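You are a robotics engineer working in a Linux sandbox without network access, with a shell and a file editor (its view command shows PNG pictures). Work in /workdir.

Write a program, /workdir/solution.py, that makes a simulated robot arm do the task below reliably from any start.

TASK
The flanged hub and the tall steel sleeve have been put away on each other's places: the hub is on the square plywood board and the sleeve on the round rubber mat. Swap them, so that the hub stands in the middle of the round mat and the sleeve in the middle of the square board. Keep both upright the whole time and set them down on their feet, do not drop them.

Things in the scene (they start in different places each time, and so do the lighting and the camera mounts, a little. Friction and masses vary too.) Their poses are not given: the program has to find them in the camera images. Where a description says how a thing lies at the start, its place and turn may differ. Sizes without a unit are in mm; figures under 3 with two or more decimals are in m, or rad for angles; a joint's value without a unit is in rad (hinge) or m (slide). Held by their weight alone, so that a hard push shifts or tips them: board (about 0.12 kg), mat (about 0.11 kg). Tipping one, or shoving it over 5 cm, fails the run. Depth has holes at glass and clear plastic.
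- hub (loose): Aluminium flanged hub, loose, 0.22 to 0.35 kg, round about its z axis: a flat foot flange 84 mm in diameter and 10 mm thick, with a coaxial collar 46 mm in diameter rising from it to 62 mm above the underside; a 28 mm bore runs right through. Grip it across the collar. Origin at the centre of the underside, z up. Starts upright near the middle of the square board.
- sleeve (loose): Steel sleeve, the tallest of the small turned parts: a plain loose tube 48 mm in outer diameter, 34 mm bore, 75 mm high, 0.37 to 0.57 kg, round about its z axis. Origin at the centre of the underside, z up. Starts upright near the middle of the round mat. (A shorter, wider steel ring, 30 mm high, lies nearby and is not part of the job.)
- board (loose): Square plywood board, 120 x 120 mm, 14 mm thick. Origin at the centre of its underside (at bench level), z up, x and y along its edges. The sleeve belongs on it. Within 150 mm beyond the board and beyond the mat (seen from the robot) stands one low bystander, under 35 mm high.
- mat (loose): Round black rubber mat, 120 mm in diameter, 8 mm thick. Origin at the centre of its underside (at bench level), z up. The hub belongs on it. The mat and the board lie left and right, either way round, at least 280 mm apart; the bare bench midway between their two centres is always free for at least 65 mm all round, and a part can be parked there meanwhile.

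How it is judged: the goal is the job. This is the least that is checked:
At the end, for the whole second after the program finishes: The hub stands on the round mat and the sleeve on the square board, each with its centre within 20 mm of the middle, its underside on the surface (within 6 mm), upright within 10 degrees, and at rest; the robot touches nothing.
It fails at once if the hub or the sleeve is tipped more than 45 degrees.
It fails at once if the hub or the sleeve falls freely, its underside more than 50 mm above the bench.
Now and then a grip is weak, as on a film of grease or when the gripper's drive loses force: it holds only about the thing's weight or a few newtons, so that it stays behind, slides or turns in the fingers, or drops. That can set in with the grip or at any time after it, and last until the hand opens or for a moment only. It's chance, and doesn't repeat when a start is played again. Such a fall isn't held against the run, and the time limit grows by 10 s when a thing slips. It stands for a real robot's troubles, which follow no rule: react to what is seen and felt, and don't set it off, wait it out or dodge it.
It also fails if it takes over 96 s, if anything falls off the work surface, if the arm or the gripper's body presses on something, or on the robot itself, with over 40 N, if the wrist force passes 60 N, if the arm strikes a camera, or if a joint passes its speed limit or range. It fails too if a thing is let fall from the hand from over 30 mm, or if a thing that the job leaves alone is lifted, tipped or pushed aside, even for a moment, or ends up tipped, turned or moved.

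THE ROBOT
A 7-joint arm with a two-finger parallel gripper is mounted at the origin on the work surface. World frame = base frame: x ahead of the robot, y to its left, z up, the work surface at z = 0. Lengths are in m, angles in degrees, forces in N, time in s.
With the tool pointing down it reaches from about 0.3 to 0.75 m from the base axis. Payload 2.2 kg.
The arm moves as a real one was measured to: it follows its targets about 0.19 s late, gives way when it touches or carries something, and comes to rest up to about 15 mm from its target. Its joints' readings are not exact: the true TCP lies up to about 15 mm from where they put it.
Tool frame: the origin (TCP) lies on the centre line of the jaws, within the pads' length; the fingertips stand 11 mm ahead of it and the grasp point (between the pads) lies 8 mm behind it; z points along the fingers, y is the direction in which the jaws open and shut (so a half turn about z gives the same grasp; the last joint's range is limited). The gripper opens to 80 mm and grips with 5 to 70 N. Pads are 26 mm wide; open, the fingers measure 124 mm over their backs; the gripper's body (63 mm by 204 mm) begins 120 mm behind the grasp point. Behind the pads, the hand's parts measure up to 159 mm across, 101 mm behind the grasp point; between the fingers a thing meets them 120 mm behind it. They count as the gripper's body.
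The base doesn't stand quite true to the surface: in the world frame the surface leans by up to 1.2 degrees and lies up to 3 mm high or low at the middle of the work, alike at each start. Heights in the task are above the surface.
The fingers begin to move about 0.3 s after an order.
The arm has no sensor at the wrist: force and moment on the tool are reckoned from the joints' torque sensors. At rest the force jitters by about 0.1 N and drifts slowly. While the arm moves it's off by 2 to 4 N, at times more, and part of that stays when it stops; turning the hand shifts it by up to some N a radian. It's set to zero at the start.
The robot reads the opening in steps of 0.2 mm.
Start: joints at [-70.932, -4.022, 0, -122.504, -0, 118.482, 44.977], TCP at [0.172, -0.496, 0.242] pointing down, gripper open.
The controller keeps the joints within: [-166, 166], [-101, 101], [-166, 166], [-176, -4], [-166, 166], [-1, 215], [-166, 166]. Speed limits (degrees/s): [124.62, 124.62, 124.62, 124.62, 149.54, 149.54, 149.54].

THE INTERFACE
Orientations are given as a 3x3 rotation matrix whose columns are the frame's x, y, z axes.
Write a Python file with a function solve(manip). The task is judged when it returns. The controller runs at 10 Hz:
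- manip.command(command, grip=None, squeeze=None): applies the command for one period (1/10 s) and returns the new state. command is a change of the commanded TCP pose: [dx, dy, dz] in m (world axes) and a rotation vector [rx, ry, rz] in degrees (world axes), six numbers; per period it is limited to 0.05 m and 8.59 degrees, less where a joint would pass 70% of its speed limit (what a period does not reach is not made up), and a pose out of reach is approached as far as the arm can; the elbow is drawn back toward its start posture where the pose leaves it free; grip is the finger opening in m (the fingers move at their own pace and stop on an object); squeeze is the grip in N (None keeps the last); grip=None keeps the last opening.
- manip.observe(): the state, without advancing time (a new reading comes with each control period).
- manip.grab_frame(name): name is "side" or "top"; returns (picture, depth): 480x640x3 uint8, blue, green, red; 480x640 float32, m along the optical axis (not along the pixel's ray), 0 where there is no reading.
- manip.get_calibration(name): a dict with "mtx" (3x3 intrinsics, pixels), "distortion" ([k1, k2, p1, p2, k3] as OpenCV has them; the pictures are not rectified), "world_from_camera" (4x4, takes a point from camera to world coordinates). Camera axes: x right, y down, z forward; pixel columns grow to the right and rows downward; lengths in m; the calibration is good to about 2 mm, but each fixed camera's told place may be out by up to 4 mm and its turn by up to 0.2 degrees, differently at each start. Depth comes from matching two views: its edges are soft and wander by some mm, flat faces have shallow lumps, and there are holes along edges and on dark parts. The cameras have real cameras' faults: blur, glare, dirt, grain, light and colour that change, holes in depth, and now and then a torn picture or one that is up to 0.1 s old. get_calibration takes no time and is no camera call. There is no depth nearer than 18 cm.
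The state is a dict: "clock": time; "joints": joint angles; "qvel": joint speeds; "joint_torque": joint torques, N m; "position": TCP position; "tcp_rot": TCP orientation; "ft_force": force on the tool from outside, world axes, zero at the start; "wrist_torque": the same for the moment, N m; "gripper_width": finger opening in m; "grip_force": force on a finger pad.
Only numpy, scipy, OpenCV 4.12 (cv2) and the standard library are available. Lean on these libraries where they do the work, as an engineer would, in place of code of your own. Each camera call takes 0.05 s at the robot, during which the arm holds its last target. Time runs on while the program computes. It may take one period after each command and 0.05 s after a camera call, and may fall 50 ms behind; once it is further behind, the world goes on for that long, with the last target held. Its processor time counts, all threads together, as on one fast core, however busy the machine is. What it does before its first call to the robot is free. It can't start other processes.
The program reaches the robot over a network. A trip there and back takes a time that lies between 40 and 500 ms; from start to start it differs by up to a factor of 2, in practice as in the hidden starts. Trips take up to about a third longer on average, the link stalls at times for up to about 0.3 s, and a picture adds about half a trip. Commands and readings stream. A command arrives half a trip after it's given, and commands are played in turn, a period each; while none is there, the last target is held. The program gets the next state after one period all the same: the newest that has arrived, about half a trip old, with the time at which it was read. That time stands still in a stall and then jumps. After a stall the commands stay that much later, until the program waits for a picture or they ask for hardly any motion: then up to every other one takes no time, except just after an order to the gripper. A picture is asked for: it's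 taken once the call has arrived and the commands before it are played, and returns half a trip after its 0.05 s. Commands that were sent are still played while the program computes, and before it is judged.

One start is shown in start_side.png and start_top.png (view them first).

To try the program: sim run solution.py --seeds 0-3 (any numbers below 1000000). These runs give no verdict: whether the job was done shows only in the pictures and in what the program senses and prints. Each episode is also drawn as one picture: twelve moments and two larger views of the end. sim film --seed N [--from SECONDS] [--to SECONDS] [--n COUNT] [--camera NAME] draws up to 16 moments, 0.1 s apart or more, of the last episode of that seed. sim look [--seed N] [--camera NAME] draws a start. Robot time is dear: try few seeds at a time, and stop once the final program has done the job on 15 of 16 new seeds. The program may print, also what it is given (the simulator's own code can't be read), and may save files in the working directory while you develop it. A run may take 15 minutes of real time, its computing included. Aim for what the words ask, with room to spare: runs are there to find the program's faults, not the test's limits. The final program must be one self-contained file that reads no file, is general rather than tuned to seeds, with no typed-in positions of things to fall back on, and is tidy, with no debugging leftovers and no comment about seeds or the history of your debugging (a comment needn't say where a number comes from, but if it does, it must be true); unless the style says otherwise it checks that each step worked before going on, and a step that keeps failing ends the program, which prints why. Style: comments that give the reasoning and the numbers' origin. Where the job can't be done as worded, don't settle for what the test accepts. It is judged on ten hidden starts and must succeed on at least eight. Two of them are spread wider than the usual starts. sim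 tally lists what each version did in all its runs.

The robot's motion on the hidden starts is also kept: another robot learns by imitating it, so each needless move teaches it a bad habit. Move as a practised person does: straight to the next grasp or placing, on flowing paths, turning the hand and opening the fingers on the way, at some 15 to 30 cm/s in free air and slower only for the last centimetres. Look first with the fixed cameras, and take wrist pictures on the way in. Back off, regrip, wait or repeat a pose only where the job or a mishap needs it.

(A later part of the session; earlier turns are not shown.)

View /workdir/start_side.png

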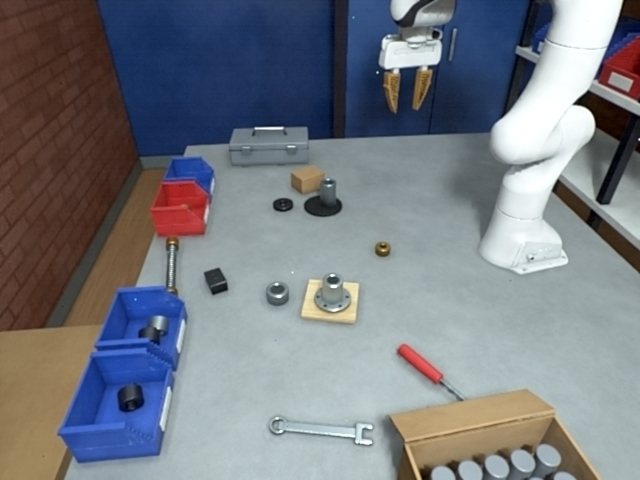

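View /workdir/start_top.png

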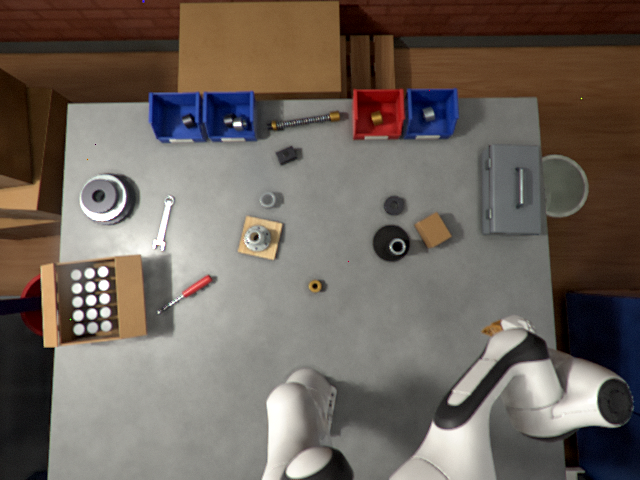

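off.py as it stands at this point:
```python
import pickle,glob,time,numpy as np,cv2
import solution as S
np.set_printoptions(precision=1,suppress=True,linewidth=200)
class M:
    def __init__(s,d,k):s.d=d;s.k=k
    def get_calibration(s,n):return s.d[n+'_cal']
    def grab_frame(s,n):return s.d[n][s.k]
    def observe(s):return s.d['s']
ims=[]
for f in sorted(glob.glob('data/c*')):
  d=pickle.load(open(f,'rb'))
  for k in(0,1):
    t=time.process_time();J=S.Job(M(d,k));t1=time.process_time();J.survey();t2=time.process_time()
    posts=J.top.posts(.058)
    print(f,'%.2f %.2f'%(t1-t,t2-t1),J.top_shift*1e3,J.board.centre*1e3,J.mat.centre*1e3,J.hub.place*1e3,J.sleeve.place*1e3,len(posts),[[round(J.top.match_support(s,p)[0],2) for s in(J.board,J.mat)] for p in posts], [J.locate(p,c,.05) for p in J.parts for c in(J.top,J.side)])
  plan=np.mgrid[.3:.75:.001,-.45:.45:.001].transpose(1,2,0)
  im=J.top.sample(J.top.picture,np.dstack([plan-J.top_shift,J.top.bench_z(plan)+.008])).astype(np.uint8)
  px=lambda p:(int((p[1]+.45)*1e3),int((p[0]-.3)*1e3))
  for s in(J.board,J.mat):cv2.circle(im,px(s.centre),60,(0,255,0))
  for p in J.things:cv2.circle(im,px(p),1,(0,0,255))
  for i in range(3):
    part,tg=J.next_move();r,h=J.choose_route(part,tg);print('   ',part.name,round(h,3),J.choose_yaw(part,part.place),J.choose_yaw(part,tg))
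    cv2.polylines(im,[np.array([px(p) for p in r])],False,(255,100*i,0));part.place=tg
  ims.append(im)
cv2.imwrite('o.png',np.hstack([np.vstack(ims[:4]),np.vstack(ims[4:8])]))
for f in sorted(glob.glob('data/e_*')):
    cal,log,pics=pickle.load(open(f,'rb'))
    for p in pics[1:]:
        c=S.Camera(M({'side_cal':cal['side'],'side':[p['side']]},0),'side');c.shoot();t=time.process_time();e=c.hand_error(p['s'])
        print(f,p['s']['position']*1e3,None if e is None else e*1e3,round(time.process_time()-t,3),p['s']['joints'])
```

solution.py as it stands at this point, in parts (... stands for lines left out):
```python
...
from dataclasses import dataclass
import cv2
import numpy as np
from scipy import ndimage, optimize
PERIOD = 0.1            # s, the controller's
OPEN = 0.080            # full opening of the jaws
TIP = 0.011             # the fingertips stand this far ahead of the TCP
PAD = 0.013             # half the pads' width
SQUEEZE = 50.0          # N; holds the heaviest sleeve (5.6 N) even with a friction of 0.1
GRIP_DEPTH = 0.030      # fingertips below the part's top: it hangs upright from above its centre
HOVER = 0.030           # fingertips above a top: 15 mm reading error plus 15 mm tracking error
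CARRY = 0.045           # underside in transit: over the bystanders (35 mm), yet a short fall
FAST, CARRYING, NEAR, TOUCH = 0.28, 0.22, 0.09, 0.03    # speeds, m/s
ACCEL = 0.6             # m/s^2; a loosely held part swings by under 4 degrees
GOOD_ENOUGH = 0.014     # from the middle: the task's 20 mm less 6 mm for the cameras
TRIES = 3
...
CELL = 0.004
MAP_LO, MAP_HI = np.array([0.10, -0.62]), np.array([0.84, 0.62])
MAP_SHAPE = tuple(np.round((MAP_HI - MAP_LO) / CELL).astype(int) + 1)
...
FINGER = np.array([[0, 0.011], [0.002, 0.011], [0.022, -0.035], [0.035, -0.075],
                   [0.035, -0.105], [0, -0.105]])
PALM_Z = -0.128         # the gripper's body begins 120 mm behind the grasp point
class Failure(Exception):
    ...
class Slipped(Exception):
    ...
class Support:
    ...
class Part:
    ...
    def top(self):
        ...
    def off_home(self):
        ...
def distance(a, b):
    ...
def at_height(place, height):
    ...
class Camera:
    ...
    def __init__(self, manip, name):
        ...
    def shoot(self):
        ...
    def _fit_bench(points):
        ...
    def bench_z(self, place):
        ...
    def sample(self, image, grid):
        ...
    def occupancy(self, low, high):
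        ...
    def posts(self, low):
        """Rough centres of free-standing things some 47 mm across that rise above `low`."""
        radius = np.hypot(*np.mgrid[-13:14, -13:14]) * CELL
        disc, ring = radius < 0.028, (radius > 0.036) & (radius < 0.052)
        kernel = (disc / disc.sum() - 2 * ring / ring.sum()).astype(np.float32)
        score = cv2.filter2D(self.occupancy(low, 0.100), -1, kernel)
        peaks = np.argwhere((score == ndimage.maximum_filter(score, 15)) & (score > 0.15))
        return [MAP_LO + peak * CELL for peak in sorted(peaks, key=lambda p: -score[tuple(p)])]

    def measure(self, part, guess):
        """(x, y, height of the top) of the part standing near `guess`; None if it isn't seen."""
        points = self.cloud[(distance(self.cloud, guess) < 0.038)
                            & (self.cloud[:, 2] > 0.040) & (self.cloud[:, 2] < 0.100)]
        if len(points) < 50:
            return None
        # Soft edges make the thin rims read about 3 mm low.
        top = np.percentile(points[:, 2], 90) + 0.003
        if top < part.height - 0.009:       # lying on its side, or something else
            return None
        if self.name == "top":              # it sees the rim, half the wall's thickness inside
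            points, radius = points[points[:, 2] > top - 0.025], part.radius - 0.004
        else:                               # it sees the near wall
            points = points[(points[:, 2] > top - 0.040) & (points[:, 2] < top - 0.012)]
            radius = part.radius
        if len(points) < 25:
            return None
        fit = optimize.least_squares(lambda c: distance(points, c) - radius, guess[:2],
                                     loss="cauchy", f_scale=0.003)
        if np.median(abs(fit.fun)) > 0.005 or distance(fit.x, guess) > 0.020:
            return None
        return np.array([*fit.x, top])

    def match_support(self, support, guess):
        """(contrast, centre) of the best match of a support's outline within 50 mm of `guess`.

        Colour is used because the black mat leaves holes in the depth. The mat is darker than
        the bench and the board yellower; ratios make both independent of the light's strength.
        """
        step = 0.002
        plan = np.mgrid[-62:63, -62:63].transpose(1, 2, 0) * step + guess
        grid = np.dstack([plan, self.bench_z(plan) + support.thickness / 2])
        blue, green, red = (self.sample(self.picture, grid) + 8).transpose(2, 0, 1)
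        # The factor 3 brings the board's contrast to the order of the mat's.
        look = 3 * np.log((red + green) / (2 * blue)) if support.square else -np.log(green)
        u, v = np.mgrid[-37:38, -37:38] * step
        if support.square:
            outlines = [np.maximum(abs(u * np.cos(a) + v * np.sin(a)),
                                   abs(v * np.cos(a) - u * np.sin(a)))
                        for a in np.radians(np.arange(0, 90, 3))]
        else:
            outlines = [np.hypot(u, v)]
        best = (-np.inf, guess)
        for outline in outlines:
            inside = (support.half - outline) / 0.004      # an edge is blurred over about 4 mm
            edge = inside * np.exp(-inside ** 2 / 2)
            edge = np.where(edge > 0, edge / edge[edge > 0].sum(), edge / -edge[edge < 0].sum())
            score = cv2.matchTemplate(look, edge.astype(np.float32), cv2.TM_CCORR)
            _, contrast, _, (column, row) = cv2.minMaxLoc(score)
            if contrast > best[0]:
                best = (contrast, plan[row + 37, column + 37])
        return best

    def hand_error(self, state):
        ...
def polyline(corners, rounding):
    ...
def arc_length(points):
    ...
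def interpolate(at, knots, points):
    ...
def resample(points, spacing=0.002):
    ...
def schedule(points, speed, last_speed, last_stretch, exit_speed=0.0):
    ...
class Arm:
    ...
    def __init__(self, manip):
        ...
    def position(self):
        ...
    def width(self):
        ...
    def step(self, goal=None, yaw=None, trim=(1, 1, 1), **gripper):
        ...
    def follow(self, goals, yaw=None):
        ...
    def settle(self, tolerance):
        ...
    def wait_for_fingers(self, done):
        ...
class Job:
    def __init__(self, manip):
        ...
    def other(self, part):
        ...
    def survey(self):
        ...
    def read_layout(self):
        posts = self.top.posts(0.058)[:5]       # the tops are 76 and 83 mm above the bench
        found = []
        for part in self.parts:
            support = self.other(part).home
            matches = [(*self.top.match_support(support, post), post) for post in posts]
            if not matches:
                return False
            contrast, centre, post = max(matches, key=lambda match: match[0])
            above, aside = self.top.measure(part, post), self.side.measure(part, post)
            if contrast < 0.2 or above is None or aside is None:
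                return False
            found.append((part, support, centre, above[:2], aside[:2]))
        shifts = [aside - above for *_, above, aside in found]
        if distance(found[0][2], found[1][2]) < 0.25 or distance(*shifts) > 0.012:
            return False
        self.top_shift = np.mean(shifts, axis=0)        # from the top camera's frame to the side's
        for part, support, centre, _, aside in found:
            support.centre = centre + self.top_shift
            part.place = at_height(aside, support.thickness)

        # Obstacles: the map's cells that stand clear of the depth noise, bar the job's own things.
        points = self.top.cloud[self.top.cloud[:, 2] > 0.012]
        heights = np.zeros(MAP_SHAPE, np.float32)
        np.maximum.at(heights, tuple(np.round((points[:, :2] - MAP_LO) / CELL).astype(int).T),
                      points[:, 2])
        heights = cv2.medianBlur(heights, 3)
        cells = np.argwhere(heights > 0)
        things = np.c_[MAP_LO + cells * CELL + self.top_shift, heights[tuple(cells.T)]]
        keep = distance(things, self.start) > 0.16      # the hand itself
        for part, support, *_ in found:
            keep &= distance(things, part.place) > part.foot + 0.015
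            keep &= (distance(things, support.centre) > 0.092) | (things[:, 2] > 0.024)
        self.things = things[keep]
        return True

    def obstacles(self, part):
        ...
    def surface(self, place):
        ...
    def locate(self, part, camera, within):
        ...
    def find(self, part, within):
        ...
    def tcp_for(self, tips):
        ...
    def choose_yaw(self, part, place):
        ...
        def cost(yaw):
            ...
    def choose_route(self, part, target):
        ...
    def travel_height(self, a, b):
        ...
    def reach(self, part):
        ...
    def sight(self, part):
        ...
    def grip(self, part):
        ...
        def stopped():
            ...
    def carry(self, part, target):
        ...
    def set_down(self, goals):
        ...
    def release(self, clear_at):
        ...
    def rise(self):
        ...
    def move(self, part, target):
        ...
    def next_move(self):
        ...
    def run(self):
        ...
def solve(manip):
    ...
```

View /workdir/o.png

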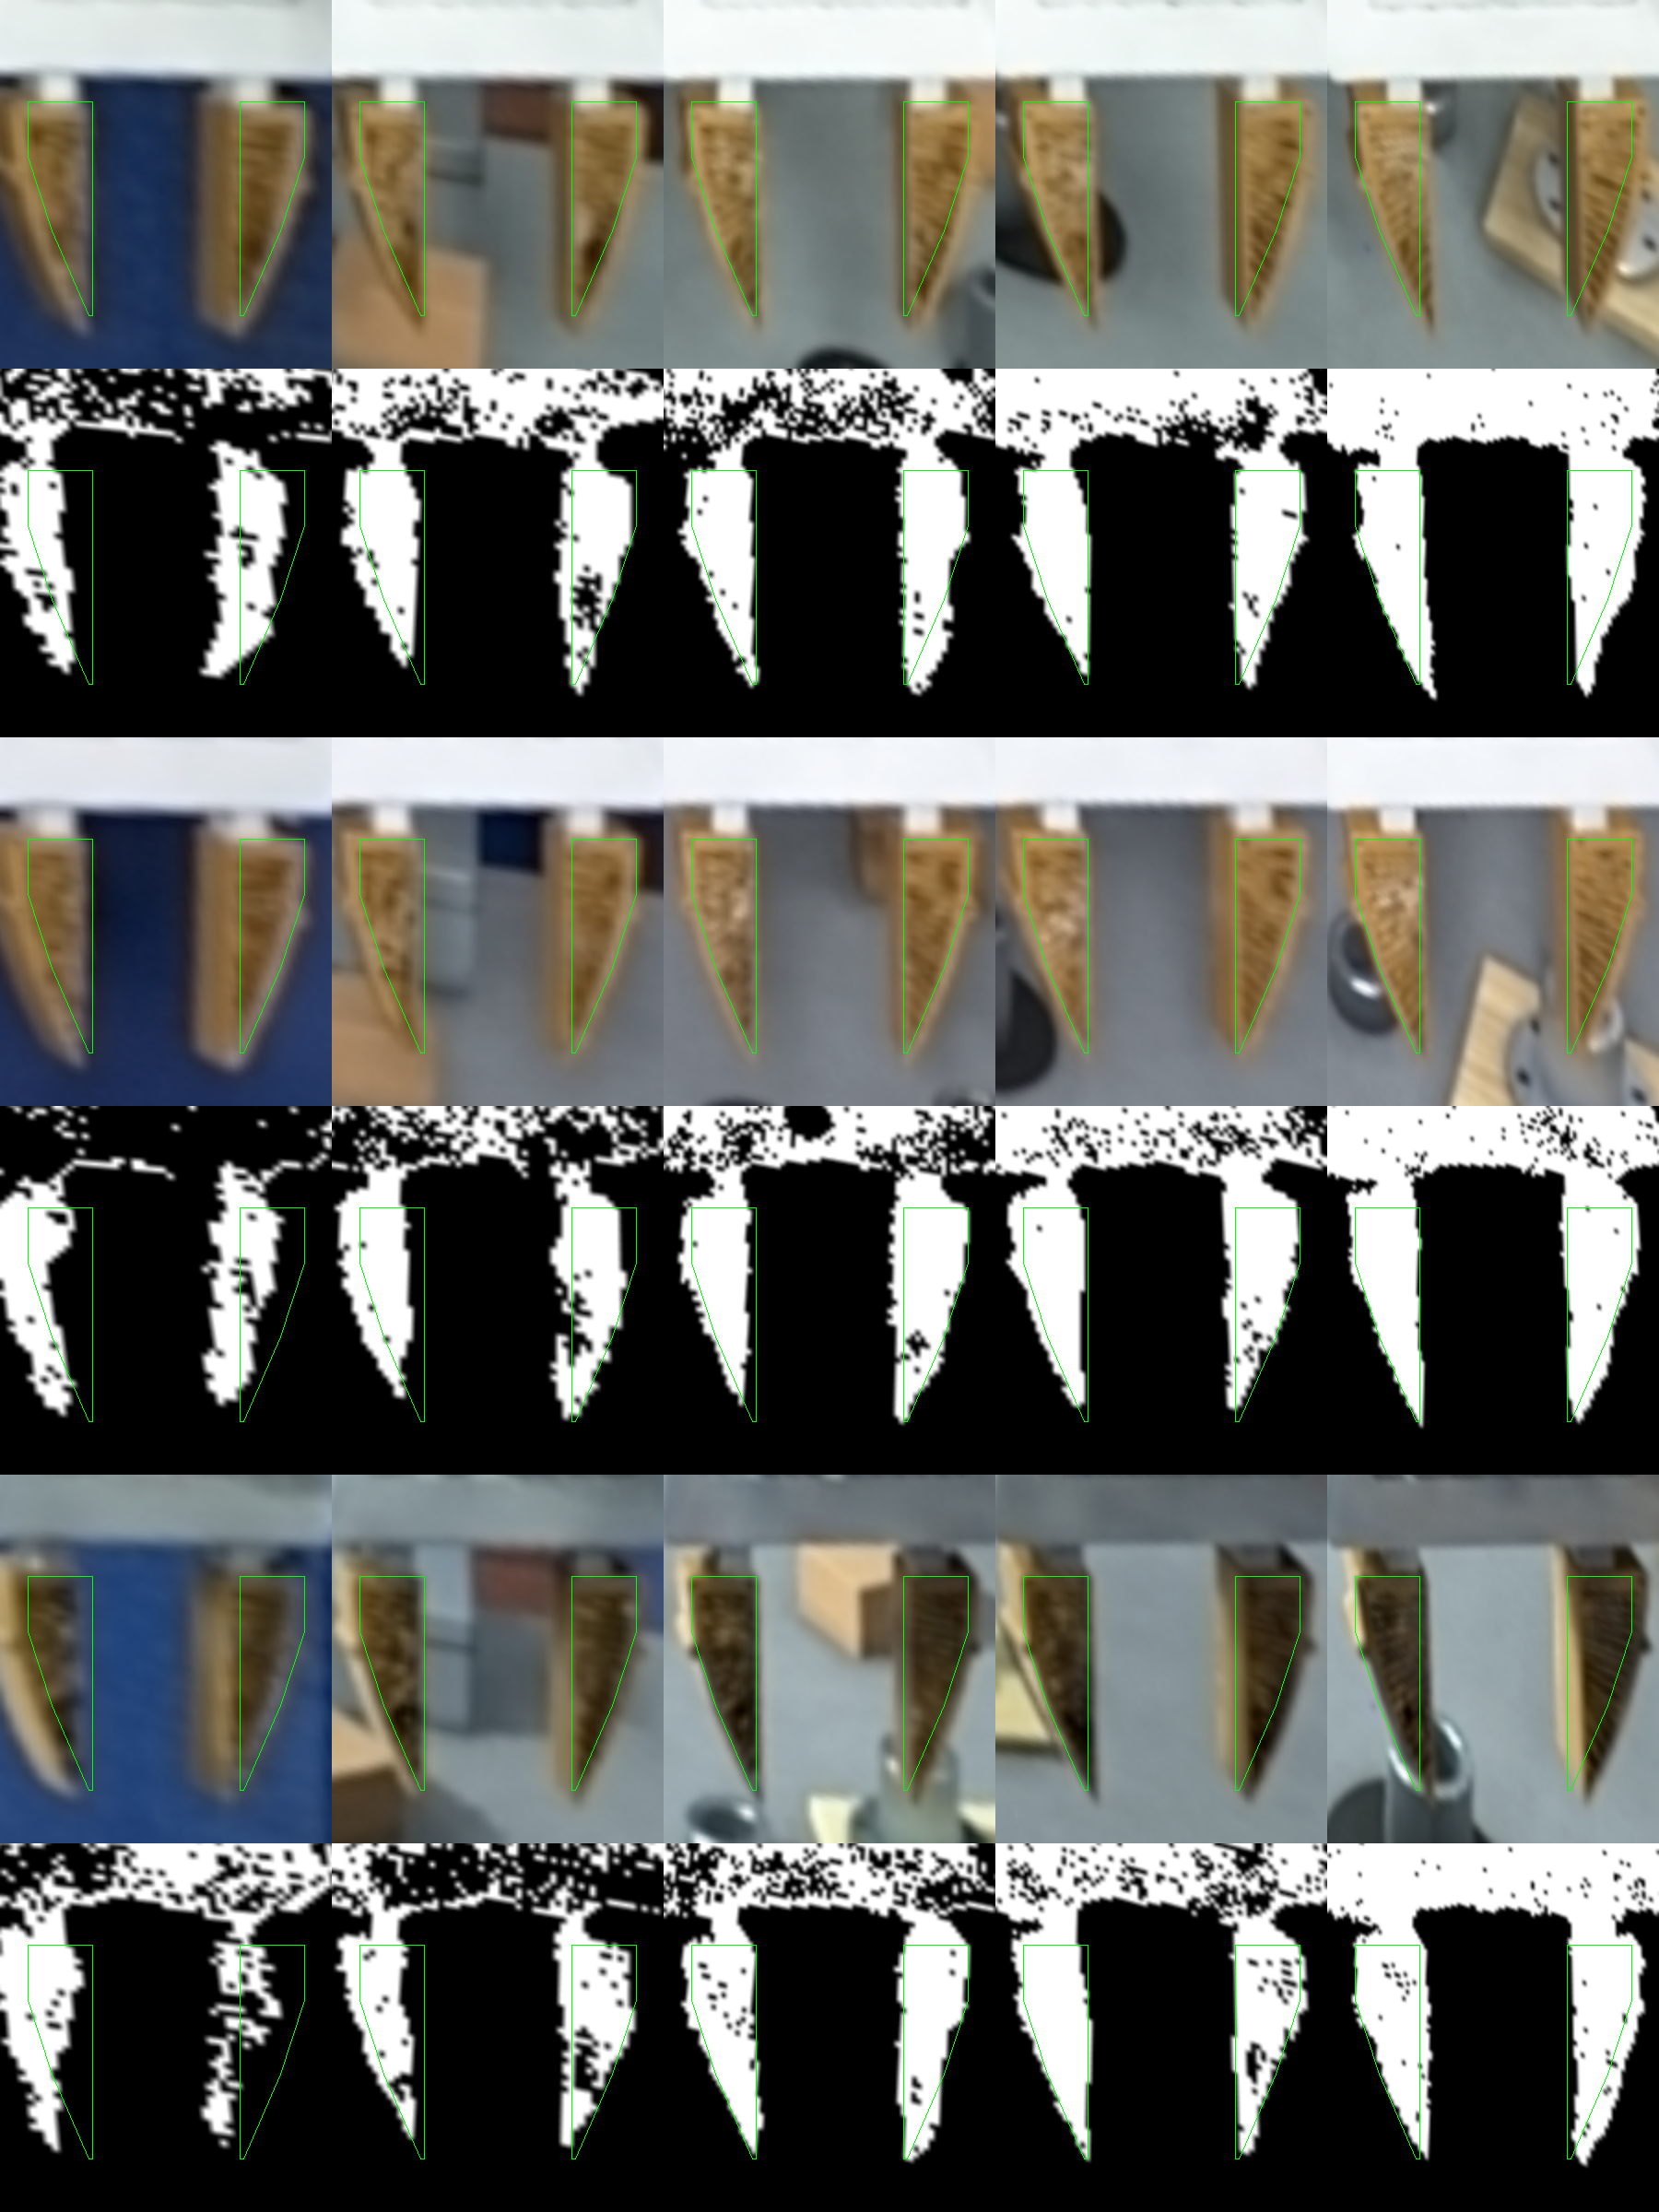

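```bash
cd /workdir; cat > off2.py <<'E'
exec(open('off.py').read().split('ims=[]')[0])
for f in sorted(glob.glob('data/c*'))[:8]:
    d=pickle.load(open(f,'rb'));J=S.Job(M(d,0));J.top.shoot();J.side.shoot()
    print(f,J.top.plane*1e3,J.side.plane*1e3)
    for p in J.top.posts(.058):
        print('  ',p*1e3,[round(J.top.match_support(s,p)[0],2) for s in(J.board,J.mat)],[None if m is None else m*1e3 for m in(c.measure(J.hub,p) for c in(J.top,J.side))])
E
python3 off2.py
```

```text
data/c00_866.pkl [ 3.1 17.1  0.1] [ 5.7 14.8  1.2]
   [ 472. -284.] [0.96, 0.14] [array([ 476.8, -282.5,   76. ]), array([ 478.8, -281.6,   75.2])]
   [ 476. -288.] [0.96, 0.14] [array([ 476.8, -282.5,   76. ]), array([ 478.9, -281.6,   75.2])]
   [ 476. -284.] [0.96, 0.14] [array([ 476.8, -282.5,   76. ]), array([ 478.9, -281.6,   75.2])]
   [ 480. -288.] [0.96, 0.14] [array([ 476.8, -282.5,   76. ]), array([ 478.9, -281.6,   75.2])]
   [ 480. -284.] [0.96, 0.14] [array([ 476.8, -282.5,   76. ]), array([ 478.9, -281.6,   75.2])]
   [456.  88.] [0.13, 1.33] [array([455.1,  87. ,  74.7]), array([457.1,  93.8,  81.3])]
   [224. 480.] [0.25, 0.19] [None, None]
   [400. 504.] [0.24, 0.2] [None, None]
   [ 736. -620.] [0.12, 0.07] [None, array([ 736.8, -611. ,   87.9])]
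   [324. 500.] [0.2, 0.2] [None, None]
   [ 604. -416.] [0.53, 0.14] [None, None]
data/c01_869.pkl [ 4.3 18.   0. ] [ 7.2 18.3 -1.6]
   [488. 264.] [0.85, 0.16] [array([486.6, 265.2,  74.8]), array([489.6, 268.2,  77. ])]
   [488. 268.] [0.85, 0.16] [array([486.6, 265.2,  74.8]), array([489.6, 268.2,  77. ])]
   [492. 264.] [0.85, 0.16] [array([486.6, 265.2,  74.8]), array([489.6, 268.2,  77. ])]
   [400. 504.] [0.32, 0.26] [None, None]
   [532. -60.] [0.32, 1.25] [array([532.3, -57.7,  77.1]), array([535. , -52.9,  82. ])]
   [532. -56.] [0.32, 1.25] [array([532.3, -57.7,  77.1]), array([535. , -52.9,  82. ])]
   [536. -60.] [0.33, 1.25] [array([532.3, -57.7,  77.1]), array([535. , -52.9,  82. ])]
   [536. -56.] [0.33, 1.25] [array([532.3, -57.7,  77.1]), array([535. , -52.9,  82. ])]
   [596. 620.] [0.22, 0.48] [None, None]
   [220. 488.] [0.29, 0.29] [None, None]
   [220. 492.] [0.29, 0.29] [None, None]
   [640. 620.] [0.22, 0.48] [None, None]
   [644. 620.] [0.22, 0.48] [None, None]
   [ 732. -620.] [0.11, 0.1] [None, None]
   [324. 496.] [0.26, 0.28] [None, None]
   [ 580. -432.] [0.63, 0.08] [None, None]
data/c02_865.pkl [ 2.9 16.9  0.6] [ 1.7 18.2 -4.4]
   [464. 164.] [0.67, 0.13] [array([467.1, 164.5,  74.2]), array([465.8, 166. ,  76.7])]
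   [464. 168.] [0.67, 0.13] [array([467.1, 164.5,  74.2]), array([465.8, 166. ,  76.7])]
   [468. 164.] [0.67, 0.13] [array([467.1, 164.5,  74.2]), array([465.8, 166. ,  76.7])]
   [468. 168.] [0.67, 0.13] [array([467.1, 164.5,  74.2]), array([465.8, 166.1,  76.7])]
   [472. 168.] [0.67, 0.13] [array([467.1, 164.5,  74.2]), array([465.9, 166.1,  76.7])]
   [228. 488.] [0.24, 0.21] [None, None]
   [408. 508.] [0.27, 0.27] [None, None]
   [412. 508.] [0.27, 0.27] [None, None]
   [592. 620.] [0.03, 0.29] [None, None]
   [ 516. -160.] [0.07, 0.92] [array([ 514.5, -155.7,   75.7]), array([ 517.3, -156.7,   80.6])]
   [ 516. -156.] [0.07, 0.92] [array([ 514.5, -155.7,   75.7]), array([ 517.3, -156.7,   80.7])]
   [328. 496.] [0.23, 0.27] [None, None]
   [ 740. -620.] [0.14, 0.07] [array([ 730.5, -609.6,   91.3]), array([ 736.5, -613. ,   85.9])]
   [640. 620.] [0.03, 0.29] [array([633.9, 605.5,  72.3]), None]
   [368. 584.] [0.7, 0.31] [None, None]
data/c03_867.pkl [ 5.4 20.5 -7. ] [ 2.  17.2 -0.5]
   [572. 312.] [0.07, 0.91] [array([571.4, 311.2,  79.5]), array([575. , 310.9,  83.4])]
   [608. 620.] [0.1, 0.32] [None, None]
   [ 564. -148.] [0.79, 0.18] [array([ 559.3, -144.8,   73.2]), array([ 564.9, -149. ,   72.7])]
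   [ 564. -144.] [0.79, 0.18] [array([ 559.3, -144.8,   73.2]), array([ 564.9, -148.9,   72.7])]
   [ 584. -420.] [0.52, 0.12] [None, None]
   [408. 512.] [0.37, 0.06] [array([401.1, 515. , 101.6]), array([404.8, 507.7, 101.5])]
   [280. 496.] [0.4, 0.15] [None, None]
   [332. 504.] [0.33, 0.12] [None, array([326.2, 502.3, 101.7])]
   [ 740. -620.] [0.1, 0.06] [array([ 732.2, -608.5,   89.8]), array([ 736.4, -608.6,   90.5])]
   [216. 488.] [0.33, 0.15] [None, None]
data/c04_1722.pkl [ 3.4 17.8 -5.6] [ 3.6 17.8 -1.5]
   [636.  84.] [0.97, 0.15] [array([629.9,  83.9,  75.1]), array([634.7,  85.1,  74.7])]
   [ 608. -348.] [0.16, 1.32] [array([ 604.9, -345.8,   79.4]), array([ 614.6, -350.3,   81.7])]
   [328. 500.] [0.22, 0.2] [None, None]
   [408. 508.] [0.22, 0.2] [array([400.7, 513.1, 101.3]), array([405.9, 508.2, 102.1])]
   [632. 620.] [0.09, 0.41] [None, None]
   [220. 488.] [0.2, 0.18] [None, None]
   [596. 620.] [0.09, 0.41] [None, None]
data/c05_1727.pkl [ 6.1 15.2 -3.8] [ 7.1 15.7  1. ]
   [448. 112.] [0.88, 0.19] [array([448.8, 111.9,  73.7]), array([448.7, 119.4,  74.3])]
   [448. 116.] [0.88, 0.19] [array([448.8, 111.9,  73.7]), array([448.7, 119.4,  74.3])]
   [452. 112.] [0.88, 0.19] [array([448.8, 111.9,  73.7]), array([448.7, 119.4,  74.3])]
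   [ 508. -248.] [0.26, 1.3] [array([ 507.9, -247.5,   76.7]), array([ 506.1, -237.7,   79. ])]
   [220. 484.] [0.24, 0.16] [None, None]
   [404. 508.] [0.41, 0.19] [None, None]
   [316. 496.] [0.23, 0.23] [None, None]
   [ 544. -484.] [0.53, 0.13] [None, None]
   [604. 620.] [0.23, 0.73] [None, None]
   [ 736. -620.] [0.18, 0.08] [None, None]
   [360. 504.] [0.4, 0.22] [None, None]
data/c06_1725.pkl [ 4.4 17.3 -1.9] [ 4.7 19.8 -0.7]
   [564. 356.] [0.07, 0.67] [array([563.1, 355.3,  78.6]), array([563.2, 363.2,  82.8])]
   [ 452. -100.] [0.98, 0.17] [array([453.5, -99.6,  70.8]), array([453.2, -99.2,  76.8])]
   [232. 488.] [0.37, 0.18] [None, None]
   [404. 500.] [0.34, 0.13] [None, array([389.2, 509.2, 101.7])]
   [ 736. -620.] [0.09, 0.08] [None, array([ 739.6, -609. ,   90.2])]
   [320. 496.] [0.18, 0.22] [None, None]
   [636. 620.] [0.14, 0.52] [None, None]
   [ 580. -488.] [0.53, 0.15] [None, None]
data/c07_1731.pkl [ 7.4 17.2 -2.3] [ 4.1 17.3 -0.5]
   [544. 264.] [0.1, 1.18] [array([540.7, 259.4,  76.8]), array([540.9, 268.9,  83.1])]
   [ 472. -136.] [1.04, 0.16] [array([ 475.8, -135.1,   73.3]), array([ 476.2, -129.7,   75.6])]
   [ 476. -140.] [1.04, 0.16] [array([ 475.8, -135.1,   73.3]), array([ 476.2, -129.7,   75.6])]
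   [ 476. -136.] [1.04, 0.16] [array([ 475.8, -135.1,   73.3]), array([ 476.2, -129.7,   75.6])]
   [ 476. -132.] [1.04, 0.16] [array([ 475.8, -135.1,   73.3]), array([ 476.2, -129.7,   75.6])]
   [ 480. -140.] [1.04, 0.16] [array([ 475.8, -135.1,   73.3]), array([ 476.2, -129.7,   75.6])]
   [ 480. -136.] [1.04, 0.16] [array([ 475.8, -135.1,   73.3]), array([ 476.2, -129.7,   75.6])]
   [ 480. -132.] [1.04, 0.16] [array([ 475.8, -135.1,   73.3]), array([ 476.2, -129.7,   75.6])]
   [224. 484.] [0.27, 0.27] [None, None]
   [ 736. -620.] [0.11, 0.08] [None, array([ 739.3, -613.4,   87.7])]
   [372. 496.] [0.24, 0.27] [None, None]
   [376. 496.] [0.24, 0.27] [None, None]
   [292. 492.] [0.27, 0.27] [None, None]
   [644. 620.] [0.1, 0.73] [None, None]
   [596. 616.] [0.1, 0.7] [None, None]
   [ 572. -472.] [0.6, 0.09] [None, array([ 574.3, -461.4,   59.5])]
   [ 592. -476.] [0.6, 0.13] [None, None]
```

```bash
cd /workdir; python3 - <<'E'
s=open('solution.py').read()
a=s.index("        score = cv2.filter2D(self.occ");b=s.index("    def match_support")
s=s[:a]+'''        score = cv2.filter2D(self.occupancy(low, 0.100), -1, kernel)
        score = cv2.GaussianBlur(score, (0, 0), 1)
        peaks = np.argwhere((score == ndimage.maximum_filter(score, 15)) & (score > 0.10))
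        posts = [MAP_LO + peak * CELL for peak in sorted(peaks, key=lambda p: -score[tuple(p)])]
        return [post for post in posts if 0.25 < np.linalg.norm(post) < 0.82]    # within reach

    def measure(self, part, guess):
        """(x, y, height of the top) of the part standing near `guess`; None if it isn't seen."""
        points = self.cloud[(distance(self.cloud, guess) < 0.038)
                            & (self.cloud[:, 2] > 0.040) & (self.cloud[:, 2] < 0.104)]
        if len(points) < 40:
            return None
        # Soft edges make the thin rims read about 3 mm low.
        top = np.percentile(points[:, 2], 90) + 0.003
        if not -0.010 < top - part.height < 0.023:      # lying on its side, or something else
            return None
        if self.name == "top":
            # From above the rim is seen all round, half the wall's thickness inside the edge.
            rim = points[points[:, 2] > top - 0.025]
            fit = optimize.least_squares(lambda c: distance(rim, c) - part.radius + 0.004,
                                         guess[:2], loss="cauchy", f_scale=0.003)
            centre, misfit = fit.x, fit.fun
        else:
            # From the side the outline gives the middle, and the near wall the distance.
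            ahead = (guess[:2] - self.origin[:2]) / distance(guess, self.origin)
            axes = np.array([ahead, [-ahead[1], ahead[0]]])
            points = points[points[:, 2] > top - 0.040]
            along, across = axes @ points[:, :2].T
            middle = np.mean(np.percentile(across, [8, 92]))
            wall = (abs(across - middle) < 0.7 * part.radius) & (points[:, 2] < top - 0.012)
            if np.count_nonzero(wall) < 15:
                return None
            axis = along[wall] + np.sqrt(part.radius ** 2 - (across[wall] - middle) ** 2)
            centre, misfit = [np.median(axis), middle] @ axes, axis - np.median(axis)
        if np.median(abs(misfit)) > 0.005 or distance(centre, guess) > 0.020:
            return None
        return np.array([*centre, top])

'''+s[b:]
a=s.index("        posts = self.top.posts(0.058)[:5]");b=s.index("        shifts = [aside")
s=s[:a]+'''        posts = self.top.posts(0.058)       # the tops are 76 and 83 mm above the bench
        found = []
        for part in self.parts:
            support = self.other(part).home
            rims = [rim for rim in (self.top.measure(part, post) for post in posts)
                    if rim is not None]
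            matches = [(*self.top.match_support(support, rim[:2]), rim) for rim in rims]
            if not matches:
                return False
            contrast, centre, above = max(matches, key=lambda match: match[0])
            aside = self.side.measure(part, above)
            # The right support gives a contrast of 0.7 to 1.3, the wrong one 0.1 to 0.3.
            if contrast < 0.35 or aside is None:
                return False
            found.append((part, support, centre, above[:2], aside[:2]))
'''+s[b:]
open('solution.py','w').write(s)
s=open('off.py').read()
s=s.replace("len(posts),[[round(J.top.match_support(s,p)[0],2) for s in(J.board,J.mat)] for p in posts],","len(posts),[(J.side.measure(p,p.place)-J.top.measure(p,p.place))*1e3 for p in J.parts],")
open('off.py','w').write(s)
E
python3 off.py
```

View /workdir/o.png

```text
data/c00_866.pkl 0.09 0.17 [1.8 3.1] [ 478.6 -291.4] [479.1  85.7] [ 477.1 -281.2   14. ] [458.6  91.5   8. ] 6 [array([ 0.3,  1.3, -0.8]), array([3.2, 5.1, 6.6])] [True, True, True, True]
data/c00_866.pkl 0.08 0.18 [2.5 3.5] [ 480.3 -290.1] [478.2  84.4] [ 478.5 -281.    14. ] [457.9  91.3   8. ] 6 [array([2.7, 2.5, 0.9]), array([2.2, 4.5, 6.6])] [True, True, True, True]
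    hub 0.046 -70.93177074270953 -70.93177074270953
    sleeve 0.045 -70.93177074270953 -70.93177074270953
    hub 0.045 -70.93177074270953 -70.93177074270953
data/c01_869.pkl 0.09 0.24 [2.3 3.1] [496.9 272.3] [540.6 -74.5] [489.5 267.7  14. ] [533.9 -53.8   8. ] 6 [array([3. , 2.4, 2.2]), array([1.6, 3.9, 4.8])] [True, True, True, True]
data/c01_869.pkl 0.09 0.22 [2.4 3.3] [498.  274.9] [540.1 -73.3] [489.1 267.3  14. ] [535.  -55.7   8. ] 5 [array([1.6, 3.7, 2. ]), array([3.3, 2.9, 4. ])] [True, True, True, True]
    sleeve 0.045 -70.929165316755 -70.929165316755
    hub 0.046 -70.929165316755 -70.929165316755
    sleeve 0.045 -70.929165316755 -70.929165316755
data/c02_865.pkl 0.10 0.25 [ 0.6 -0.7] [469.7 159.8] [ 491.4 -164. ] [466.  165.4  14. ] [ 517.1 -157.6    8. ] 7 [array([-1.1,  0.9,  2.5]), array([ 2.2, -2.3,  4.9])] [True, True, True, True]
data/c02_865.pkl 0.08 0.23 [-0.5 -1.2] [469. 160.] [ 490.1 -164. ] [466.  165.6  14. ] [ 517.2 -157.6    8. ] 6 [array([-1.6,  0.4,  2.9]), array([ 0.5, -2.7,  5.6])] [True, True, True, True]
    sleeve 0.045 -70.93165664953924 -70.93165664953924
    hub 0.046 -70.93165664953924 -70.93165664953924
    sleeve 0.045 -70.93165664953924 -70.93165664953924
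data/c03_867.pkl 0.08 0.23 [ 3.8 -3.7] [ 557.1 -140.5] [581.1 323.2] [ 563.4 -148.7   14. ] [574.8 307.4   8. ] 6 [array([ 4.3, -4. , -0.6]), array([ 3.5, -3.4,  3.9])] [True, True, True, True]
data/c03_867.pkl 0.08 0.25 [ 2.7 -4.7] [ 555.6 -142. ] [580.6 322.2] [ 562.6 -149.7   14. ] [575.6 307.9   8. ] 7 [array([ 1.7, -6.4, -1. ]), array([ 3.8, -3. ,  4.7])] [True, True, True, True]
    hub 0.046 -70.93055800694324 -70.93055800694324
    sleeve 0.045 -70.93055800694324 -70.93055800694324
    hub 0.047 -70.93055800694324 -76.93055800694324
data/c04_1722.pkl 0.09 0.24 [ 6.8 -2.9] [652.7  88.9] [ 607.6 -326.6] [638.1  84.5  14. ] [ 610.3 -352.2    8. ] 5 [array([ 8.3,  0.7, -0.3]), array([ 5.6, -6.5,  2.4])] [True, True, True, True]
data/c04_1722.pkl 0.09 0.24 [ 5.5 -1.3] [652.   90.6] [ 606.7 -326.3] [638.1  83.9  14. ] [ 610.6 -349.6    8. ] 6 [array([ 5.6, -0. ,  1.3]), array([ 5.4, -2.6,  4.5])] [True, True, True, True]
    sleeve 0.045 -70.92928287551425 -70.92928287551425
    hub 0.046 -70.92928287551425 -70.92928287551425
    sleeve 0.045 -70.92928287551425 -70.92928287551425
data/c05_1727.pkl 0.10 0.27 [-0.1  7.7] [456.6 129.6] [ 515.5 -235.6] [449.3 118.8  14. ] [ 506.7 -238.8    8. ] 7 [array([0.6, 6.9, 0.7]), array([-0.9,  8.6,  2.3])] [True, True, True, True]
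data/c05_1727.pkl 0.08 0.23 [0.5 6.8] [457.8 128.2] [ 515.9 -237.5] [449.1 117.8  14. ] [ 506.6 -241.1    8. ] 6 [array([1.5, 6.5, 1.2]), array([-0.8,  7.1,  4.9])] [True, True, True, True]
    sleeve 0.045 -70.93100266647212 -70.93100266647212
    hub 0.046 -70.93100266647212 -70.93100266647212
    sleeve 0.045 -70.93100266647212 -70.93100266647212
data/c06_1725.pkl 0.09 0.24 [-0.6  2.1] [ 450.9 -105.4] [550.6 343.8] [451.7 -99.   14. ] [563.9 359.4   8. ] 6 [array([-1.9,  0.6,  6. ]), array([0.7, 3.7, 4.1])] [True, True, True, True]
data/c06_1725.pkl 0.09 0.27 [-0.8  1.3] [ 452.2 -106.7] [549.4 341.5] [ 451.6 -100.3   14. ] [564.  359.1   8. ] 6 [array([-1.4, -0.3,  3.3]), array([-0.2,  3. ,  3.6])] [True, True, True, True]
    hub 0.046 -70.92915507466651 -70.92915507466651
    sleeve 0.045 -70.92915507466651 -70.92915507466651
    hub 0.045 -70.92915507466651 -70.92915507466651
data/c07_1731.pkl 0.10 0.26 [0.9 6.1] [ 476.7 -126.9] [517.6 275.6] [ 476.3 -129.5   14. ] [542.  266.2   8. ] 6 [array([0.4, 5.5, 2.2]), array([1.4, 6.6, 6.4])] [True, True, True, True]
data/c07_1731.pkl 0.08 0.24 [0.5 3.9] [ 477.7 -129.8] [518.5 273.1] [ 476.2 -130.6   14. ] [542.1 265.9   8. ] 6 [array([-1.1,  3.4,  0.3]), array([2. , 4.8, 6.4])] [True, True, True, True]
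    hub 0.046 -70.93143709573104 -70.93143709573104
    sleeve 0.045 -70.93143709573104 -70.93143709573104
    hub 0.045 -70.93143709573104 -70.93143709573104
data/e_2614.pkl [ 494.7 -296.1  198. ] [ 5.5  2.5 -3. ] 0.013 [ -42.1    7.6   11.4 -114.8   -1.3  121.7   85.4]
data/e_2614.pkl [ 496.6 -296.7  124.1] [ 3.9  2.4 -4.5] 0.012 [ -38.3   13.9    7.4 -117.8   -1.5  130.2   85.4]
data/e_2614.pkl [617.1 -50.5 127.5] [ 0.7  2.6 -4.5] 0.012 [ -12.6   18.7    8.4 -110.5   -3.1  129.5  112.7]
data/e_2614.pkl [448.2  45.  127.6] [-0.7  1.6 -4.5] 0.012 [  -2.    -6.2    8.  -143.2    0.5  135.5  120.6]
data/e_2614.pkl [548.1 326.2 126.8] [-5.1  1.  -6. ] 0.012 [  22.4   21.9    9.1 -105.9   -4.1  127.9  148.8]
data/e_2614.pkl [553.2 326.8 122.7] [-5.2  1.4 -6. ] 0.012 [  28.8   23.     2.3 -104.4   -1.9  127.3  148.3]
data/e_2615.pkl [ 494.8 -296.1  198. ] [ 5.4 11.6  1.6] 0.012 [ -42.1    7.6   11.4 -114.8   -1.3  121.7   85.4]
data/e_2615.pkl [ 496.7 -296.7  124.2] [ 4.3 10.2  0.2] 0.012 [ -38.2   13.9    7.4 -117.7   -1.5  130.2   85.4]
data/e_2615.pkl [617.  -50.5 127.5] [0.1 8.6 0. ] 0.011 [ -12.6   18.7    8.4 -110.5   -3.1  129.5  112.8]
data/e_2615.pkl [448.4  45.1 127.3] [0.5 7.5 1.4] 0.012 [  -2.1   -6.1    8.1 -143.1    0.5  135.6  120.6]
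data/e_2615.pkl [548.  326.2 126.8] [-3.4  5.2 -1.5] 0.011 [  22.4   21.9    9.1 -105.9   -4.1  127.9  148.8]
data/e_2615.pkl [553.1 326.8 122.8] [-3.5  5.8 -1.6] 0.013 [  28.8   23.     2.3 -104.4   -1.9  127.3  148.3]
data/e_2617.pkl [ 494.8 -296.1  198. ] [ 6.   5.6 -1.5] 0.011 [ -42.2    7.6   11.5 -114.8   -1.3  121.7   85.4]
data/e_2617.pkl [ 496.6 -296.7  124.1] [ 3.5  3.7 -1.5] 0.012 [ -38.3   13.9    7.4 -117.8   -1.5  130.2   85.4]
data/e_2617.pkl [617.  -50.4 127.5] [-1.4  3.9 -1.5] 0.014 [ -12.7   18.7    8.5 -110.5   -3.1  129.5  112.8]
data/e_2617.pkl [448.2  44.9 127.6] [-0.9  2.5 -0. ] 0.015 [  -2.1   -6.2    8.1 -143.2    0.5  135.5  120.5]
data/e_2617.pkl [548.  326.1 126.9] [-5.4  1.7 -3. ] 0.015 [  22.4   21.9    9.1 -105.9   -4.1  127.9  148.8]
data/e_2617.pkl [553.2 326.8 122.7] [-6.8  1.3 -4.5] 0.015 [  28.8   23.     2.3 -104.4   -1.9  127.3  148.3]
```

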